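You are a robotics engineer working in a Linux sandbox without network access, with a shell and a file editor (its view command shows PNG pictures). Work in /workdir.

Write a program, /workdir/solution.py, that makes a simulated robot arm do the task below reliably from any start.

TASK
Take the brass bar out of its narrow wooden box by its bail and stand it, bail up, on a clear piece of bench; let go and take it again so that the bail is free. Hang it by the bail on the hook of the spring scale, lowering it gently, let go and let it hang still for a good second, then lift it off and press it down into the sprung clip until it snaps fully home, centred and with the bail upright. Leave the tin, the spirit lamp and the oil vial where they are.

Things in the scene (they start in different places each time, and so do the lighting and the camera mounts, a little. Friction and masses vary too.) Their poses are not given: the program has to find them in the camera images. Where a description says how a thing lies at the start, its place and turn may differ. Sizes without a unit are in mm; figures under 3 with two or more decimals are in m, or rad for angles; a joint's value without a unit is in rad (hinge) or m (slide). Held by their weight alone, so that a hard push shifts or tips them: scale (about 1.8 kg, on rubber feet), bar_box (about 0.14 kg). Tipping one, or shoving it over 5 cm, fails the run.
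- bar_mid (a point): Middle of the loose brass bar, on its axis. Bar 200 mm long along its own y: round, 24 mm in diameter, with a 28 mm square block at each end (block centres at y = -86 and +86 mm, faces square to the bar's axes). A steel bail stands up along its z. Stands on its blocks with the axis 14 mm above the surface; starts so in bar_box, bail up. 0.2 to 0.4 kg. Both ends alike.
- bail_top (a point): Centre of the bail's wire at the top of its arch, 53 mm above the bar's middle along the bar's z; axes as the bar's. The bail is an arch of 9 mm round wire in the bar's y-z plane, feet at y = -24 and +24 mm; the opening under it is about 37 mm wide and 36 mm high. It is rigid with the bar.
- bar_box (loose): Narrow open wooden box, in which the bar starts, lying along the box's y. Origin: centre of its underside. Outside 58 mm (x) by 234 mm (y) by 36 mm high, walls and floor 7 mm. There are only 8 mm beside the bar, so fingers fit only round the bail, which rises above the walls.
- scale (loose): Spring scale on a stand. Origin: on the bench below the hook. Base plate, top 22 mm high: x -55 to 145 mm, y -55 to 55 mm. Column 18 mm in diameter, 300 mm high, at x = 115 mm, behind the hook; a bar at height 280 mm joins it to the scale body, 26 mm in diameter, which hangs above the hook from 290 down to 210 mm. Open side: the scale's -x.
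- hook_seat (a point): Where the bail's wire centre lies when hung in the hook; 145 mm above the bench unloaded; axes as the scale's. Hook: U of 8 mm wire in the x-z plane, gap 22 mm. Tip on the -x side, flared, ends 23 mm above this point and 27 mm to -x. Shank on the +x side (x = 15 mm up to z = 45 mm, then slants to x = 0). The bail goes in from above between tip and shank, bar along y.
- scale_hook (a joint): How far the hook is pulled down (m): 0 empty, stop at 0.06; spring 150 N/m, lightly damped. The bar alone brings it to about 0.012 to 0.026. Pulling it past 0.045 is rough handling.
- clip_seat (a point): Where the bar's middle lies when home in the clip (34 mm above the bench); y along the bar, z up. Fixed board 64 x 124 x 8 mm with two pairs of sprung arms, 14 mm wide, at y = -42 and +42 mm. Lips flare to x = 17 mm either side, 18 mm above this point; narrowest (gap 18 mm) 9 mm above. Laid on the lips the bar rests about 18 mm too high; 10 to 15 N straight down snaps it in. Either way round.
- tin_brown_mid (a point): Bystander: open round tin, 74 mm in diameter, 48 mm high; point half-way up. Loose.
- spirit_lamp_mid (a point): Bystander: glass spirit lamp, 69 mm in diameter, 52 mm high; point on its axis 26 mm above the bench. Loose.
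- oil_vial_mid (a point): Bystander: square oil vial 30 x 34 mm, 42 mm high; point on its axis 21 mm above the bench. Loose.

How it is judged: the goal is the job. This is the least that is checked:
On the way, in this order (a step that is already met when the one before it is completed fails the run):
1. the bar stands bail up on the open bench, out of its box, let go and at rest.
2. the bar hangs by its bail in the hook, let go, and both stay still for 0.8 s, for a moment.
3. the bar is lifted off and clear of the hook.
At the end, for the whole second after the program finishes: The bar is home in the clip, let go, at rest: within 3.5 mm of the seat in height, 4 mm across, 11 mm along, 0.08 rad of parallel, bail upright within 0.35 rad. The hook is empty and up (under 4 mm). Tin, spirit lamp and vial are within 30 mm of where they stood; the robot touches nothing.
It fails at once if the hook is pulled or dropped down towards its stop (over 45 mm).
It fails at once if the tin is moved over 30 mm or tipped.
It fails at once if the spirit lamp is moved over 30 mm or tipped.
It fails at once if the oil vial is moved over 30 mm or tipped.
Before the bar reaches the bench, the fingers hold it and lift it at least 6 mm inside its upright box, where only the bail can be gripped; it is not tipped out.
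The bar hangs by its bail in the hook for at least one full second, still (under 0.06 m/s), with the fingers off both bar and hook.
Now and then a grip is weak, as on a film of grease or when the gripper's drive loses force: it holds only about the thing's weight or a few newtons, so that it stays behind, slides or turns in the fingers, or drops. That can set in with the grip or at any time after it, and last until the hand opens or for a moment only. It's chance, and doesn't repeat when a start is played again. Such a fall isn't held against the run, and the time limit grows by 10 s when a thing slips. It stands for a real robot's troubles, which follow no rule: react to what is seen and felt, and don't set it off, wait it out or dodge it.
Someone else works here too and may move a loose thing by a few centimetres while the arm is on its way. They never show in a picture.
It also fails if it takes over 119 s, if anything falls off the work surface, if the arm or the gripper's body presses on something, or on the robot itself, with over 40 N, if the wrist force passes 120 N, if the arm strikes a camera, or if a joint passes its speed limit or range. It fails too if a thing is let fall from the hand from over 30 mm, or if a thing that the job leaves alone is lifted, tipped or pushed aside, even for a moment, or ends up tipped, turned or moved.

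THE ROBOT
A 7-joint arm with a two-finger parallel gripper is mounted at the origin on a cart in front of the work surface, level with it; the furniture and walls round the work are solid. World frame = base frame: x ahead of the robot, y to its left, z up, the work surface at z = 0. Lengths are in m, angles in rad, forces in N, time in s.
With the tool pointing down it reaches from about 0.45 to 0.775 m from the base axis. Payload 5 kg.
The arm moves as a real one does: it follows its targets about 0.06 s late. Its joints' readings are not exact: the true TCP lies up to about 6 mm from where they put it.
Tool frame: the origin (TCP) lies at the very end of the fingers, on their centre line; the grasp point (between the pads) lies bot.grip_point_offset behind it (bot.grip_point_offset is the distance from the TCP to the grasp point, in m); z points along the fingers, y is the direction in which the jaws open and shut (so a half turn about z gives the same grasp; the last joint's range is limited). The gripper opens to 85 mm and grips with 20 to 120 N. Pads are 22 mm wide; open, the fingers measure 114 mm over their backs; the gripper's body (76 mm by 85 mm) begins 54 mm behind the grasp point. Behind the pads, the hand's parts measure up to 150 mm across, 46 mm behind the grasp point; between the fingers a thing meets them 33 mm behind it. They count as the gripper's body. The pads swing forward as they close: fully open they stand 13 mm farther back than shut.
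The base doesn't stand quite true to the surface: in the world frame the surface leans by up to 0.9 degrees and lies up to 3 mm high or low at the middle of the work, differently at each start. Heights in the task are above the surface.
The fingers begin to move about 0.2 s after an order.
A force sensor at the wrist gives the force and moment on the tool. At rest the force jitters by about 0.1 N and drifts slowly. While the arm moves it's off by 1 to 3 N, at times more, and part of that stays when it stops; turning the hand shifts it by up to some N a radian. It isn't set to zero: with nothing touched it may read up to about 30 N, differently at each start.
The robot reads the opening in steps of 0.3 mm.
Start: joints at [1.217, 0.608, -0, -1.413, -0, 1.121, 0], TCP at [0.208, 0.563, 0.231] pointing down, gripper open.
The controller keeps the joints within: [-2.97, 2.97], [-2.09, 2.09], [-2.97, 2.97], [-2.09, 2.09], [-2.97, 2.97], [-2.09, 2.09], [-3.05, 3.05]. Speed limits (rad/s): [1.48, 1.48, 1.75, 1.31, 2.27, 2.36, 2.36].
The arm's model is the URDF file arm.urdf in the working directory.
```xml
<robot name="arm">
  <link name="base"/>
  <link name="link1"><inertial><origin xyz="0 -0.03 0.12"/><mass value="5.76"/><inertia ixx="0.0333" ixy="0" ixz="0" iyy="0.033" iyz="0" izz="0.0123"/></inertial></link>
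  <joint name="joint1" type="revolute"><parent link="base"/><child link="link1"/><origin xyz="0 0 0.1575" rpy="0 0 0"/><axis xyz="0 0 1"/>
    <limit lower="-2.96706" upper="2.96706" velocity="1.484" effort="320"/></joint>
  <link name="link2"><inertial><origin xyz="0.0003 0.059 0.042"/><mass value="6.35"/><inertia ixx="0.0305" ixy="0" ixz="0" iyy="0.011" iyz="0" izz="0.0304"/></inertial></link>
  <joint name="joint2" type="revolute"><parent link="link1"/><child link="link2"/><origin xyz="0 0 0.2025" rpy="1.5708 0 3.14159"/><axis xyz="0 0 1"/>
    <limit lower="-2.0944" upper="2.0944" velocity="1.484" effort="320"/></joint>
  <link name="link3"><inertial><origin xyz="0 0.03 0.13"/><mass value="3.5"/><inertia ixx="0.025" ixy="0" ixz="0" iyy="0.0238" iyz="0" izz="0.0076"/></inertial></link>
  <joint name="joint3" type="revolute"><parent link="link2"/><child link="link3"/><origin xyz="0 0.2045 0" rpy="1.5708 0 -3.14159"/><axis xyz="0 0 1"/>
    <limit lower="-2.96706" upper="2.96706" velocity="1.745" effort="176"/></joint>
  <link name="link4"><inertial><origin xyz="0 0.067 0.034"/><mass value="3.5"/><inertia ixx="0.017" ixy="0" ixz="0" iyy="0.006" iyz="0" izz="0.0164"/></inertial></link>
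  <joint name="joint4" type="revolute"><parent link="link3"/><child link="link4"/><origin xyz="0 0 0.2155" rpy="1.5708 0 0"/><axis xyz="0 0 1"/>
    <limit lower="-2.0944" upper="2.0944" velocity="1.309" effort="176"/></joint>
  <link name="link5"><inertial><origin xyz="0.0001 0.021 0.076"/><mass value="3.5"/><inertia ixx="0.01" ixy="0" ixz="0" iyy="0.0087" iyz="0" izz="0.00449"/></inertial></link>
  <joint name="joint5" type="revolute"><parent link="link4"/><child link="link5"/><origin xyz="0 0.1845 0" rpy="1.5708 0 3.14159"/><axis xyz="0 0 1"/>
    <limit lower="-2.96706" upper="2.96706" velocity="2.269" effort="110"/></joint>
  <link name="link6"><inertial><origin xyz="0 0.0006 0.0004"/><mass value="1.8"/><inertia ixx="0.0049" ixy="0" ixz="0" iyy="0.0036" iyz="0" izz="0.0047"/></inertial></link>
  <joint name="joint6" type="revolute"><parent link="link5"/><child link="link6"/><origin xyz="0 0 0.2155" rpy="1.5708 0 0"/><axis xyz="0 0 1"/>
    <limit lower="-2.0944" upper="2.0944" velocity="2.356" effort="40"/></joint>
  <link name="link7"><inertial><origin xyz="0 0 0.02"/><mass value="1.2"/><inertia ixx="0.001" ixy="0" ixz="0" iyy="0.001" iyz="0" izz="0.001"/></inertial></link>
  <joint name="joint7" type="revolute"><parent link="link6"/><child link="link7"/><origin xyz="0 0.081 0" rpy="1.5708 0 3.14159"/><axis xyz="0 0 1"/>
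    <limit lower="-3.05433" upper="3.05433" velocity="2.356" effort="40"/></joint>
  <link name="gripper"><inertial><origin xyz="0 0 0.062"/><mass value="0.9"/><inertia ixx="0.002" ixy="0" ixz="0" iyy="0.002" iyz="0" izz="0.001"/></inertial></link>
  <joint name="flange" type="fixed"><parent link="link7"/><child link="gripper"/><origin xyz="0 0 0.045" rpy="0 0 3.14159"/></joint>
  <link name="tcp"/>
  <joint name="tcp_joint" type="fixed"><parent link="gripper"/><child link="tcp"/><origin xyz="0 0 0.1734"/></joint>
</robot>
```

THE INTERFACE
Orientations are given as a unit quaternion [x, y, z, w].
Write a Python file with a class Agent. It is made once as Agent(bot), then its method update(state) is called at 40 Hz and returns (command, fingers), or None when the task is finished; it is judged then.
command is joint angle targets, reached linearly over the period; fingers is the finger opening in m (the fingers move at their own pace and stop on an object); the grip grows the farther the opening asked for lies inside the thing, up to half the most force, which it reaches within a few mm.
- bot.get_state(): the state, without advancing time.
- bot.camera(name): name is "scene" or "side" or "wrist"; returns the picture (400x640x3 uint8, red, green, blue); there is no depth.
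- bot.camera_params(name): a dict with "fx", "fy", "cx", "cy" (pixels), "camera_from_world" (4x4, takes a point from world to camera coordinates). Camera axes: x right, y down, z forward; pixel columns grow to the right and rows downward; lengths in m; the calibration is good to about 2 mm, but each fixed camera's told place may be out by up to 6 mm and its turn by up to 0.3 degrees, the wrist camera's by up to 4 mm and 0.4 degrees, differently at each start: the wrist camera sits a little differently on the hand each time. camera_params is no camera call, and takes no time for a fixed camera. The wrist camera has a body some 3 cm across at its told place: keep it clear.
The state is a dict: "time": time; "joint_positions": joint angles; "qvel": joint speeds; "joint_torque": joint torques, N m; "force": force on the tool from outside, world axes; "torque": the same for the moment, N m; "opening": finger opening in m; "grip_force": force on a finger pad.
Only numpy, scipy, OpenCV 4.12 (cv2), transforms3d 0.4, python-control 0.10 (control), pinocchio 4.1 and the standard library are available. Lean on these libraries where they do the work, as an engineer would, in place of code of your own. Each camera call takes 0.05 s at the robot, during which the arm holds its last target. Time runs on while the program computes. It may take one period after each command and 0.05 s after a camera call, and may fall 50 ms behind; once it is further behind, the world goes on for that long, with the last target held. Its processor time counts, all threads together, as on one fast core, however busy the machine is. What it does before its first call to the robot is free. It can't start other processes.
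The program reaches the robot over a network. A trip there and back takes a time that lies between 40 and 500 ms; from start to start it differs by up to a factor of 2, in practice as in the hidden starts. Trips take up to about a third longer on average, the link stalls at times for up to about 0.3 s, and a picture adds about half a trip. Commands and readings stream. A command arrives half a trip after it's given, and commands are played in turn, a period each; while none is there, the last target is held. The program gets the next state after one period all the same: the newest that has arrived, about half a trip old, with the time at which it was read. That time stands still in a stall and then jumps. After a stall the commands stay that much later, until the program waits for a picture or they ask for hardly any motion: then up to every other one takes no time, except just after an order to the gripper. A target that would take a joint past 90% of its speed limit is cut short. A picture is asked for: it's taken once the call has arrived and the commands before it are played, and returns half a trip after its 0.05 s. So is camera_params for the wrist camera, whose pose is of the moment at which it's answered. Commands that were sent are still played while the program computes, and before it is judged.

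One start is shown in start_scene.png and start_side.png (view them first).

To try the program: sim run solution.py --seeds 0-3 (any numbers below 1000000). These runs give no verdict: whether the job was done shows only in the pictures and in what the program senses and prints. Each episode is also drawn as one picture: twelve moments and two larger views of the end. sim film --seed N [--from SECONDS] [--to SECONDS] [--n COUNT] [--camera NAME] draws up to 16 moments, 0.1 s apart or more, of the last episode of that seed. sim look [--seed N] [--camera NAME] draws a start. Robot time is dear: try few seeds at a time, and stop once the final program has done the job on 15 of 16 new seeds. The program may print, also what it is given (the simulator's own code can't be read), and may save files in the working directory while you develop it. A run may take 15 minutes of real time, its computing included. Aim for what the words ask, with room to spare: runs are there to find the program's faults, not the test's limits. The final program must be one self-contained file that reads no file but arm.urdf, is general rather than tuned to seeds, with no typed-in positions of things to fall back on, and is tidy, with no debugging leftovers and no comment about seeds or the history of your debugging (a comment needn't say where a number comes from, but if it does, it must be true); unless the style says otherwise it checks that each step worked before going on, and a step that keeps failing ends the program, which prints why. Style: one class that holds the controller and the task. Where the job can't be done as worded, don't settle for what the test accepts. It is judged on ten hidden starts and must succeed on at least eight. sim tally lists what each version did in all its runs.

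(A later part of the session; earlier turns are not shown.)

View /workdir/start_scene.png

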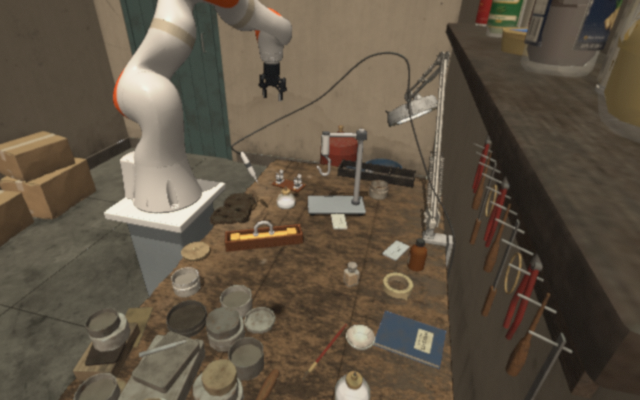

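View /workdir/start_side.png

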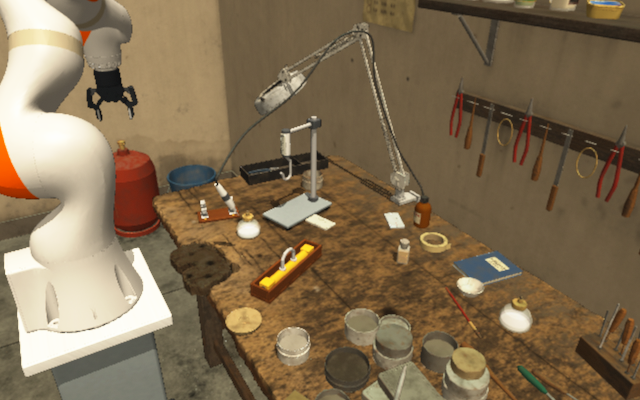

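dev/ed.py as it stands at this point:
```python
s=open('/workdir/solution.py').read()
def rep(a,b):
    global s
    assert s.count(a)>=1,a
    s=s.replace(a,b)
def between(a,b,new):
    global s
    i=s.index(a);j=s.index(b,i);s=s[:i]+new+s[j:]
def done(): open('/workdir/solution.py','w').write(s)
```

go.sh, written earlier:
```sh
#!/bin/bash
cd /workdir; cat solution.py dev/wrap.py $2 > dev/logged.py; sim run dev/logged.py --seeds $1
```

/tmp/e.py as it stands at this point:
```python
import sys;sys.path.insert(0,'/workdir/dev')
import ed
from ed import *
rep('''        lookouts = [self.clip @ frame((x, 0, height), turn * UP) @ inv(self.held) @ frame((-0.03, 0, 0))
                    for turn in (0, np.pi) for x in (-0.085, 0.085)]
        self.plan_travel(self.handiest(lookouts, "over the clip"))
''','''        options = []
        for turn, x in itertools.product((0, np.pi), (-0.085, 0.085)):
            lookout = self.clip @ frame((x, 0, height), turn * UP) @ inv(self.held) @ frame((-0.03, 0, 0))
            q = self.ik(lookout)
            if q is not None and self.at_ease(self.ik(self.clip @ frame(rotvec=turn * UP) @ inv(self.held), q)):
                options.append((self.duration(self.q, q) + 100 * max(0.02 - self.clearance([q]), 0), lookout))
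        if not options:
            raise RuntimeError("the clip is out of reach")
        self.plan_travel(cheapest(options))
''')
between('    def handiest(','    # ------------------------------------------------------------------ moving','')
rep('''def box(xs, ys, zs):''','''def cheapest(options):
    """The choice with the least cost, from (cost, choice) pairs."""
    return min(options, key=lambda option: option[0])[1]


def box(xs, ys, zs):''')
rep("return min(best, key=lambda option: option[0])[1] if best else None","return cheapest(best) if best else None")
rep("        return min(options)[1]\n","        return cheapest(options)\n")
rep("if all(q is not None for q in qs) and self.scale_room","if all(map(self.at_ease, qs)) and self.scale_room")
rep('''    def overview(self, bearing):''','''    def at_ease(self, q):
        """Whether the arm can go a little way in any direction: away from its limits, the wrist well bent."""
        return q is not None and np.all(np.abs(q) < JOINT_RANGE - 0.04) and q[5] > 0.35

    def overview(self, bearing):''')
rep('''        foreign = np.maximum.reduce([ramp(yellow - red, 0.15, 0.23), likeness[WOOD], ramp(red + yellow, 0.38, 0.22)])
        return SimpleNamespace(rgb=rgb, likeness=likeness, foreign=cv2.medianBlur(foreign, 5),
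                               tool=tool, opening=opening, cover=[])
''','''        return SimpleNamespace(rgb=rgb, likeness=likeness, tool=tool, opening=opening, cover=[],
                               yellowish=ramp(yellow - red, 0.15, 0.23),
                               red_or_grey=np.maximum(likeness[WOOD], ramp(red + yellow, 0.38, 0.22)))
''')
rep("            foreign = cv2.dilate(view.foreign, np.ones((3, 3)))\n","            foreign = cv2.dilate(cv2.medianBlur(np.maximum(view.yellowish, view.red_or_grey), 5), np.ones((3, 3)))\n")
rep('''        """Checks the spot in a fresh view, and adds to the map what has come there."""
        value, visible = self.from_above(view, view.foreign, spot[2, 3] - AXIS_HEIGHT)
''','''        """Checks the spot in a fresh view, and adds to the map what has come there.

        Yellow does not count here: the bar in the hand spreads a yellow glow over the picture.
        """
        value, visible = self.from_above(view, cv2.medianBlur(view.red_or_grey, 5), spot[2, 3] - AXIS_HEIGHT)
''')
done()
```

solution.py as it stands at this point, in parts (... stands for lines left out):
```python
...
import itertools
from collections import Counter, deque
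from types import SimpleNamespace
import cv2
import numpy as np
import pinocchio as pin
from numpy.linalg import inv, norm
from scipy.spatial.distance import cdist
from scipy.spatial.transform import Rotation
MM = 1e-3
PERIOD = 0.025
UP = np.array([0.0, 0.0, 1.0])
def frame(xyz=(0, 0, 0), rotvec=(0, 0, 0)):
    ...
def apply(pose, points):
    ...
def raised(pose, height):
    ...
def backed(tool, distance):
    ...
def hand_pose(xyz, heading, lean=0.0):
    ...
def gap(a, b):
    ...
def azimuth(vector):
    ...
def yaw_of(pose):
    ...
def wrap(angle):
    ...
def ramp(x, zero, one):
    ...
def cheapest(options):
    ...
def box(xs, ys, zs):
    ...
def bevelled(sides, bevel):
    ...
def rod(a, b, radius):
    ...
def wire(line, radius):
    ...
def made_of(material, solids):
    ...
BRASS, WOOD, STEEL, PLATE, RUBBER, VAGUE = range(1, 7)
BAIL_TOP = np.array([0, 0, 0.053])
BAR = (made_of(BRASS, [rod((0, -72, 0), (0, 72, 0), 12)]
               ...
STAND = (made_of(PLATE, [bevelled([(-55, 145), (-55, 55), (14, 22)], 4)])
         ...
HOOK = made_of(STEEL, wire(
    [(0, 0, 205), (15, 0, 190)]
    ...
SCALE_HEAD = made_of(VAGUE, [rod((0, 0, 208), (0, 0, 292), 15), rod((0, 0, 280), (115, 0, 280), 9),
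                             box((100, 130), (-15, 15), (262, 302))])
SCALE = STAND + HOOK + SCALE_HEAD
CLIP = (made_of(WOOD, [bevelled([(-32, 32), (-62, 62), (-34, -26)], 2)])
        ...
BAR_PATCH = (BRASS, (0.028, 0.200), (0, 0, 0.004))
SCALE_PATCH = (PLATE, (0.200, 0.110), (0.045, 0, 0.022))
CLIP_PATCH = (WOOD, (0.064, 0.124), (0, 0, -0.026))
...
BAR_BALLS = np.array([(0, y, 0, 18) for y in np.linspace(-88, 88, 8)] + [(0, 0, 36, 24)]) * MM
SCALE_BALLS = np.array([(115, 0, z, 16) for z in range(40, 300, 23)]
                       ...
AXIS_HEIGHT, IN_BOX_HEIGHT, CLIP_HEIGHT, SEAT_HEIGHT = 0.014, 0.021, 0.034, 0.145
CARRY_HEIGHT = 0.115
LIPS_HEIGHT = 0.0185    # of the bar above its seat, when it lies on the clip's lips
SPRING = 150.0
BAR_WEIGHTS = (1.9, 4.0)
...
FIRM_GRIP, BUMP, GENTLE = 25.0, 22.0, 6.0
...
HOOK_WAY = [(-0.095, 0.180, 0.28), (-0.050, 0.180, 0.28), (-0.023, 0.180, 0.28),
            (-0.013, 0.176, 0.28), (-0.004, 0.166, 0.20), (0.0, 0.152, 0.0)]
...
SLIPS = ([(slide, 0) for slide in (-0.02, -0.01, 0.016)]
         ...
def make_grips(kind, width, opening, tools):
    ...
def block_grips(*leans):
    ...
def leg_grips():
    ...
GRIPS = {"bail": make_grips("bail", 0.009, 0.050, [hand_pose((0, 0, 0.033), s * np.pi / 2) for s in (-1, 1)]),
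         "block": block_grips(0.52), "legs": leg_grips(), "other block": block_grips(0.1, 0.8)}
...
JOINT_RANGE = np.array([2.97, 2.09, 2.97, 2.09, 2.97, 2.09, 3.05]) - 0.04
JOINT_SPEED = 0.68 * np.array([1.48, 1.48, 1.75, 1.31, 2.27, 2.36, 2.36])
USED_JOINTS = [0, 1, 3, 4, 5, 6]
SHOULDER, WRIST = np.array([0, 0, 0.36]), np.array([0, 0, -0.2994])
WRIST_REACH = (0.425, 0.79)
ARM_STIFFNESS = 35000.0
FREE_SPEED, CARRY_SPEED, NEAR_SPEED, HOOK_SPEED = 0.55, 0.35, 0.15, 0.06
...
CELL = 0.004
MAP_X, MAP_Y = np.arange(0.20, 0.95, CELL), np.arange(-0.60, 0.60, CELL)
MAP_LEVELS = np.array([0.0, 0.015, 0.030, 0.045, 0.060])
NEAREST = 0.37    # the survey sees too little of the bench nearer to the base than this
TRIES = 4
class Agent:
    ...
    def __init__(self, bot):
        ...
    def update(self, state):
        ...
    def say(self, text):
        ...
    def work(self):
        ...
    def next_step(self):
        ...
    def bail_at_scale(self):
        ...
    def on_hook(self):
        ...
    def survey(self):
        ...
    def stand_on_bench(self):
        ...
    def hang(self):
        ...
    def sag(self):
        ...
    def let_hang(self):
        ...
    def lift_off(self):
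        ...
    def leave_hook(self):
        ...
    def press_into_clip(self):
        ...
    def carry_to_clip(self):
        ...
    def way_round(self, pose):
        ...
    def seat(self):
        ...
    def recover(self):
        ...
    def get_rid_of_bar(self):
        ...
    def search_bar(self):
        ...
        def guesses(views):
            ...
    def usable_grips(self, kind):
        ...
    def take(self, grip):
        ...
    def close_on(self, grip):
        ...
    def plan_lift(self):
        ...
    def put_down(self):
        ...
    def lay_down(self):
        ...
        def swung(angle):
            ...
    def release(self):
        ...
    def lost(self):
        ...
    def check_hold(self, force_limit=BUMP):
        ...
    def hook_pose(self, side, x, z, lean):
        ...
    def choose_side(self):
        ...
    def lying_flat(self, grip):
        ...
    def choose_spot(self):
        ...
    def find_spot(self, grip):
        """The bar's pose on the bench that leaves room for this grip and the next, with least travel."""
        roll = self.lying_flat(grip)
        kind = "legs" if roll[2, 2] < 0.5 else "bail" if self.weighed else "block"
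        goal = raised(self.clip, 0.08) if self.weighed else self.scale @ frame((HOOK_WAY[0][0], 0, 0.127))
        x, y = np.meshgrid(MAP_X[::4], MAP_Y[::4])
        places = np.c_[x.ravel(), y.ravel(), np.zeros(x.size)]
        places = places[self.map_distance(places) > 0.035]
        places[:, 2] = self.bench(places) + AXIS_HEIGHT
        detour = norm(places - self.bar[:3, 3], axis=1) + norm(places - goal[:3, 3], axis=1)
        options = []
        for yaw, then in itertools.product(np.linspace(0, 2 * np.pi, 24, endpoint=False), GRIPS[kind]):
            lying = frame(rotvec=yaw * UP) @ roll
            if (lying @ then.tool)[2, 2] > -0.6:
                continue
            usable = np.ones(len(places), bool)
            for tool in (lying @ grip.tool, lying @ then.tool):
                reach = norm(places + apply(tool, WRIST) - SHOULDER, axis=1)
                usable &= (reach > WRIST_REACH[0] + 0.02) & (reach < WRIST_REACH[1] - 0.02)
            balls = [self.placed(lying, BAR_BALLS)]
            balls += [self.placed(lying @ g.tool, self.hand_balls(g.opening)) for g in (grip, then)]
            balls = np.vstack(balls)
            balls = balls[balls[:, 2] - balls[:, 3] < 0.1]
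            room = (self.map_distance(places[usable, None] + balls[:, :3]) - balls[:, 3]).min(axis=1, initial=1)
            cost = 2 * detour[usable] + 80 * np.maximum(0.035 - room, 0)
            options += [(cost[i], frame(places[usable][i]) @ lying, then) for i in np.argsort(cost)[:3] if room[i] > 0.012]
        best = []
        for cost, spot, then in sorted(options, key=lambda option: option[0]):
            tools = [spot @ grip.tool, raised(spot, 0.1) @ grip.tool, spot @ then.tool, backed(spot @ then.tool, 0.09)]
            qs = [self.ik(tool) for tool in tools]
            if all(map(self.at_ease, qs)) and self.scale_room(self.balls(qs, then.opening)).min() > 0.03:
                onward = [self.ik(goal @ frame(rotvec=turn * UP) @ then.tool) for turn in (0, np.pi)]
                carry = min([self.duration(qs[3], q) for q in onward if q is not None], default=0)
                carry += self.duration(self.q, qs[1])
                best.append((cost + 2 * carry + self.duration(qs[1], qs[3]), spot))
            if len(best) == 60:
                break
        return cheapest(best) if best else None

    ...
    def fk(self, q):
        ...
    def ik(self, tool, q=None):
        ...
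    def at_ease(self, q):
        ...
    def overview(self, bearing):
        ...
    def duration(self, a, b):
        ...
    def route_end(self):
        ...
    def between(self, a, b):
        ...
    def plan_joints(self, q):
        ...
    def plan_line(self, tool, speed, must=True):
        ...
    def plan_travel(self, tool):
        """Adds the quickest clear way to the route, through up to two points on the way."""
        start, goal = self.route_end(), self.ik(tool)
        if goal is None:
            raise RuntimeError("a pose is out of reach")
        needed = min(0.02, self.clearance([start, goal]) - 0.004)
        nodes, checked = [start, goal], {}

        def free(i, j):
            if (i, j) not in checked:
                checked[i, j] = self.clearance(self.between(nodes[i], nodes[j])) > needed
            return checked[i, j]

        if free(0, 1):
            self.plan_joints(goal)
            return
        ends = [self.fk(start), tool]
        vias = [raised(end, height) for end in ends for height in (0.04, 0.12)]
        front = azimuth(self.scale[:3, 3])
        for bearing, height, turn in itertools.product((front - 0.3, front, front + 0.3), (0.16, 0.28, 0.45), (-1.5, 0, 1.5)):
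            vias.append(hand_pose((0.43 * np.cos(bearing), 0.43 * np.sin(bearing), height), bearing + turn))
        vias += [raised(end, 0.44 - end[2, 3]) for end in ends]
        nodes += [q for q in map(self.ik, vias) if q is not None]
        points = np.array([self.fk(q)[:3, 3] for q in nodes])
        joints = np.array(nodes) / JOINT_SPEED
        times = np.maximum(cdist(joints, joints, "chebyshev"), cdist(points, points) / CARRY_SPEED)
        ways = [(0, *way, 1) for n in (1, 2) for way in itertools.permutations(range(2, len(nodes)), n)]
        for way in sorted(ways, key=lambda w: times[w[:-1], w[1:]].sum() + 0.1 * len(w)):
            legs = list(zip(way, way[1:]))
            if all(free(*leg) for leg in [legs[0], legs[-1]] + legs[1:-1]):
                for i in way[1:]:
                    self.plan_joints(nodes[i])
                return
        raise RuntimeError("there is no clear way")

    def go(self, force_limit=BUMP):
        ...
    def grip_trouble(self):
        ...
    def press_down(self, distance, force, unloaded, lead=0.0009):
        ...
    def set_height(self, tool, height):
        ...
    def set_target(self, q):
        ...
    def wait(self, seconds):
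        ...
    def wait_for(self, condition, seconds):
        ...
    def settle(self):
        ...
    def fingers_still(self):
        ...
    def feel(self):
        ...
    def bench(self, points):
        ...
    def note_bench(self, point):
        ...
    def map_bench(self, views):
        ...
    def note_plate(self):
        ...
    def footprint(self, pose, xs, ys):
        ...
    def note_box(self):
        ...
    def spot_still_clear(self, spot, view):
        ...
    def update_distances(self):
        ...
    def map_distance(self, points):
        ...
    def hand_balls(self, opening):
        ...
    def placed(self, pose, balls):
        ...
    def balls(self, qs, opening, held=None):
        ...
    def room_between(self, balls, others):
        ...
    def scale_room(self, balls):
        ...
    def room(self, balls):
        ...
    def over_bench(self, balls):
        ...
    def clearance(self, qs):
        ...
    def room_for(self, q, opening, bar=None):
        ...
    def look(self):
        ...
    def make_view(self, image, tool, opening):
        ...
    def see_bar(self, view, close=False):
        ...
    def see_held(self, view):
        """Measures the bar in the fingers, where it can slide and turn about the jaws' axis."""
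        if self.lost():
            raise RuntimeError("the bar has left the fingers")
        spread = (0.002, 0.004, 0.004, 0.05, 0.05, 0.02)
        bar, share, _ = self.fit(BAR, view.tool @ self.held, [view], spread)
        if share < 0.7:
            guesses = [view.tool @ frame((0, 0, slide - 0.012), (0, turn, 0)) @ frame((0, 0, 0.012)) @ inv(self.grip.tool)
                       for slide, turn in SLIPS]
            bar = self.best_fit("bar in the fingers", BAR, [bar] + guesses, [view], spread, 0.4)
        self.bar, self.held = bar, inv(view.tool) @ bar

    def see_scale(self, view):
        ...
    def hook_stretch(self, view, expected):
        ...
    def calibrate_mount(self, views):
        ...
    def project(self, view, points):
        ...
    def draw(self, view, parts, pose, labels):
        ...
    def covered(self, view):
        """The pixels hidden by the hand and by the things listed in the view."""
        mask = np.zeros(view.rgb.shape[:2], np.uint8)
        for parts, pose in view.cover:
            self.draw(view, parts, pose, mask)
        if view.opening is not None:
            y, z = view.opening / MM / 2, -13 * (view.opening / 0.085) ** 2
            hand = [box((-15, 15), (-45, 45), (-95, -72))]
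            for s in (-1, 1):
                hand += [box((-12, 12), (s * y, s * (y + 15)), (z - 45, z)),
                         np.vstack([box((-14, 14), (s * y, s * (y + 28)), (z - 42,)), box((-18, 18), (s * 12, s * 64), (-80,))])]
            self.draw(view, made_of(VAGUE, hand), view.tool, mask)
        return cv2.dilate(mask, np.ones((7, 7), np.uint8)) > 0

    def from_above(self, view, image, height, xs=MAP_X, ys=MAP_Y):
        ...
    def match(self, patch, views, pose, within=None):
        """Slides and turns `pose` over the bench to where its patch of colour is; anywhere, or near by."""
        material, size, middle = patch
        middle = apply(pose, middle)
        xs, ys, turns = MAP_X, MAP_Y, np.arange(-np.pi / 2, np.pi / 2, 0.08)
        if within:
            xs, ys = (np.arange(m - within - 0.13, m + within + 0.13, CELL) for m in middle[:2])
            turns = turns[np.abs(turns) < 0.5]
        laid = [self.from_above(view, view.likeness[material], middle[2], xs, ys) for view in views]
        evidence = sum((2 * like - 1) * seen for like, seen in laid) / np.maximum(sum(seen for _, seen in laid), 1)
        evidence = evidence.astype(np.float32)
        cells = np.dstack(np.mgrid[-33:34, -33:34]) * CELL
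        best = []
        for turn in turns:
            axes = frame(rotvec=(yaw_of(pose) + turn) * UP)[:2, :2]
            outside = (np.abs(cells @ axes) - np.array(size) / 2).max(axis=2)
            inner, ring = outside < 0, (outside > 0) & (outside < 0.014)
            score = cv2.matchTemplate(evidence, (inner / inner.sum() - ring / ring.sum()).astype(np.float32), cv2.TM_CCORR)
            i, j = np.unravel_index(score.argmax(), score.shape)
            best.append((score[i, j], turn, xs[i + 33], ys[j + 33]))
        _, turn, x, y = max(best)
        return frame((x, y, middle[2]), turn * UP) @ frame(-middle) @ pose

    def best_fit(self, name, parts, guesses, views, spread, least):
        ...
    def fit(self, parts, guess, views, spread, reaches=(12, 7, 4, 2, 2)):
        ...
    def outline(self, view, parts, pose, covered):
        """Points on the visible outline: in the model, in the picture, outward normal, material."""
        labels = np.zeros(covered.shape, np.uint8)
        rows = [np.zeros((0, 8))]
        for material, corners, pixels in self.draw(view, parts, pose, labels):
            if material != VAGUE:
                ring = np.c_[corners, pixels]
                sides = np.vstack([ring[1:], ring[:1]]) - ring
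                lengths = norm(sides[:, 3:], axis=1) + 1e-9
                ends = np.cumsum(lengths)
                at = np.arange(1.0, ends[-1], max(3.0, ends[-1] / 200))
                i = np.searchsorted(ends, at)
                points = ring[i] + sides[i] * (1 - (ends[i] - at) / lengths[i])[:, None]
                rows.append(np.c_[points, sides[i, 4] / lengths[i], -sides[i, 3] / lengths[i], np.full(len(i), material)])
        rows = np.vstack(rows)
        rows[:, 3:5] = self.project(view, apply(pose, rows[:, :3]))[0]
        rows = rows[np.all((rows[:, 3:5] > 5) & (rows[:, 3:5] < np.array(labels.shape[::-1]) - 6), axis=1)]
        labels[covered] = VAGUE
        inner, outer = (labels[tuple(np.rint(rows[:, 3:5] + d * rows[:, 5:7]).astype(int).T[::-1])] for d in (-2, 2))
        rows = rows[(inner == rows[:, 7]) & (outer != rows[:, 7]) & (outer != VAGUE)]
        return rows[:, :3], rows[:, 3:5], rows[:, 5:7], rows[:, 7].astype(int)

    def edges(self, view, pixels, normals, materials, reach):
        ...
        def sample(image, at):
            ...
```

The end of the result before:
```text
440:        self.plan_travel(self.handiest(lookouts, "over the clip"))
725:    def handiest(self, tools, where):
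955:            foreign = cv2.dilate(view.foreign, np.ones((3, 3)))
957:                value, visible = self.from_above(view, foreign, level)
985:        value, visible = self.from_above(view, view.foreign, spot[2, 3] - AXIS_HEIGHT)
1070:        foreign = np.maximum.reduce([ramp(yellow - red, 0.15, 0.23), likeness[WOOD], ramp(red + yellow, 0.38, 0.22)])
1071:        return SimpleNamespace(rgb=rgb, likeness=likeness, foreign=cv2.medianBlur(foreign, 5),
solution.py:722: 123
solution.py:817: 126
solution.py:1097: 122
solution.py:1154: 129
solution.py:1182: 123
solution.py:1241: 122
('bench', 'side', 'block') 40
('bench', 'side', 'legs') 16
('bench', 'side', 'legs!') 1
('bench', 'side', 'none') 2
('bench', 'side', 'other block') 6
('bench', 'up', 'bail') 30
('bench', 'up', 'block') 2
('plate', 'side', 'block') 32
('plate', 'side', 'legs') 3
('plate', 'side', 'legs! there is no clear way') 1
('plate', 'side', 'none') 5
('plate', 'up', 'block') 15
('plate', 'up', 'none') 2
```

```bash
cd /workdir && cat > /tmp/e.py <<'E'
import sys;sys.path.insert(0,'/workdir/dev')
from ed import *
rep('''            options += [(cost[i], frame(places[usable][i]) @ lying, then) for i in np.argsort(cost)[:3] if room[i] > 0.012]
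''','''            options += [(cost[i], frame(places[usable][i]) @ lying, then)
                        for i in np.argsort(cost)[:3] if room[i] > 0.012]
''')
rep('''        for bearing, height, turn in itertools.product((front - 0.3, front, front + 0.3), (0.16, 0.28, 0.45), (-1.5, 0, 1.5)):
''','''        bearings = (front - 0.3, front, front + 0.3)
        for bearing, height, turn in itertools.product(bearings, (0.16, 0.28, 0.45), (-1.5, 0, 1.5)):
''')
rep('''            guesses = [view.tool @ frame((0, 0, slide - 0.012), (0, turn, 0)) @ frame((0, 0, 0.012)) @ inv(self.grip.tool)
                       for slide, turn in SLIPS]
''','''            in_pads = frame((0, 0, 0.012)) @ inv(self.grip.tool)
            guesses = [view.tool @ frame((0, 0, slide - 0.012), (0, turn, 0)) @ in_pads for slide, turn in SLIPS]
''')
rep('''                         np.vstack([box((-14, 14), (s * y, s * (y + 28)), (z - 42,)), box((-18, 18), (s * 12, s * 64), (-80,))])]
''','''                         np.vstack([box((-14, 14), (s * y, s * (y + 28)), (z - 42,)),
                                    box((-18, 18), (s * 12, s * 64), (-80,))])]
''')
rep('''            score = cv2.matchTemplate(evidence, (inner / inner.sum() - ring / ring.sum()).astype(np.float32), cv2.TM_CCORR)
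''','''            template = (inner / inner.sum() - ring / ring.sum()).astype(np.float32)
            score = cv2.matchTemplate(evidence, template, cv2.TM_CCORR)
''')
rep('''                rows.append(np.c_[points, sides[i, 4] / lengths[i], -sides[i, 3] / lengths[i], np.full(len(i), material)])
''','''                normals = np.c_[sides[i, 4], -sides[i, 3]] / lengths[i, None]
                rows.append(np.c_[points, normals, np.full(len(i), material)])
''')
done()
E
python /tmp/e.py; awk 'length>120{print FILENAME":"NR": "length}' solution.py; dev/go.sh 100-103
```

```text
seed 100: ran (59.01 s, 1.05 s of it while the program computed)
  peaks (forces smoothed over 0.04 s; joint_speed as a share of its limit): {'wrist_N': 33.84, 'joint_speed': 0.69}
  printed:
       4.6 s  found the bar, the scale and the clip
      17.7 s  stood the bar on the bench
      30.2 s  hung the bar (2.3 N)
      32.3 s  the bar has hung still
      37.6 s  lifted the bar off the hook
      42.7 s  stood the bar on the bench
      57.5 s  the bar lies 0.2 mm across, 0.2 mm along and -1.3 mm above the seat
      57.5 s  done: the bar has been weighed and is home in the clip
    data/r20860522.pkl
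seed 101: ran (93.61 s, 2.14 s of it while the program computed)
  peaks (forces smoothed over 0.04 s; joint_speed as a share of its limit): {'wrist_N': 35.1, 'joint_speed': 0.69}
  printed:
       4.9 s  found the bar, the scale and the clip
      20.3 s  stood the bar on the bench
      26.4 s  'hang' failed: the bar has slipped in the fingers
      35.6 s  stood the bar on the bench
      36.4 s  found the bar again
      40.6 s  'hang' failed: the grip has weakened
      43.4 s  found the bar again
      55.4 s  hung the bar (3.2 N)
      57.7 s  the bar has hung still
      63.4 s  lifted the bar off the hook
      69.1 s  stood the bar on the bench
      73.8 s  'press into clip' failed: the grip has weakened
      76.7 s  found the bar again
      92.1 s  the bar lies -0.5 mm across, -2.9 mm along and -3.0 mm above the seat
      92.1 s  done: the bar has been weighed and is home in the clip
    data/r20886699.pkl
seed 102: ran (59.13 s, 1.09 s of it while the program computed)
  peaks (forces smoothed over 0.04 s; joint_speed as a share of its limit): {'wrist_N': 39.6, 'joint_speed': 0.69}; upsets: ['scale was moved 26 mm at 8.3 s']
  printed:
       4.7 s  found the bar, the scale and the clip
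      16.4 s  stood the bar on the bench
      29.7 s  hung the bar (3.7 N)
      31.9 s  the bar has hung still
      37.5 s  lifted the bar off the hook
      43.6 s  stood the bar on the bench
      57.6 s  the bar lies 0.0 mm across, 2.1 mm along and 0.5 mm above the seat
      57.6 s  done: the bar has been weighed and is home in the clip
    data/r20855116.pkl
seed 103: ran (91.69 s, 2.27 s of it while the program computed)
  peaks (forces smoothed over 0.04 s; joint_speed as a share of its limit): {'wrist_N': 37.64, 'joint_speed': 0.69}; upsets: ['scale was moved 18 mm at 11.1 s']
  printed:
       4.7 s  found the bar, the scale and the clip
      16.8 s  stood the bar on the bench
      27.2 s  'hang' failed: the bar has slipped in the fingers
      39.2 s  found the bar again
      43.6 s  'hang' failed: the grip has weakened
      46.8 s  found the bar again
      58.8 s  hung the bar (2.8 N)
      61.0 s  the bar has hung still
      66.5 s  lifted the bar off the hook
      75.5 s  stood the bar on the bench
      90.2 s  the bar lies -0.2 mm across, -2.8 mm along and -1.2 mm above the seat
      90.2 s  done: the bar has been weighed and is home in the clip
    data/r20884937.pkl
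seed 100 drawn, picture: /workdir/pics/film_36_100.png
seed 101 drawn, picture: /workdir/pics/film_36_101.png
seed 102 drawn, picture: /workdir/pics/film_36_102.png
seed 103 drawn, picture: /workdir/pics/film_36_103.png
4 run
```

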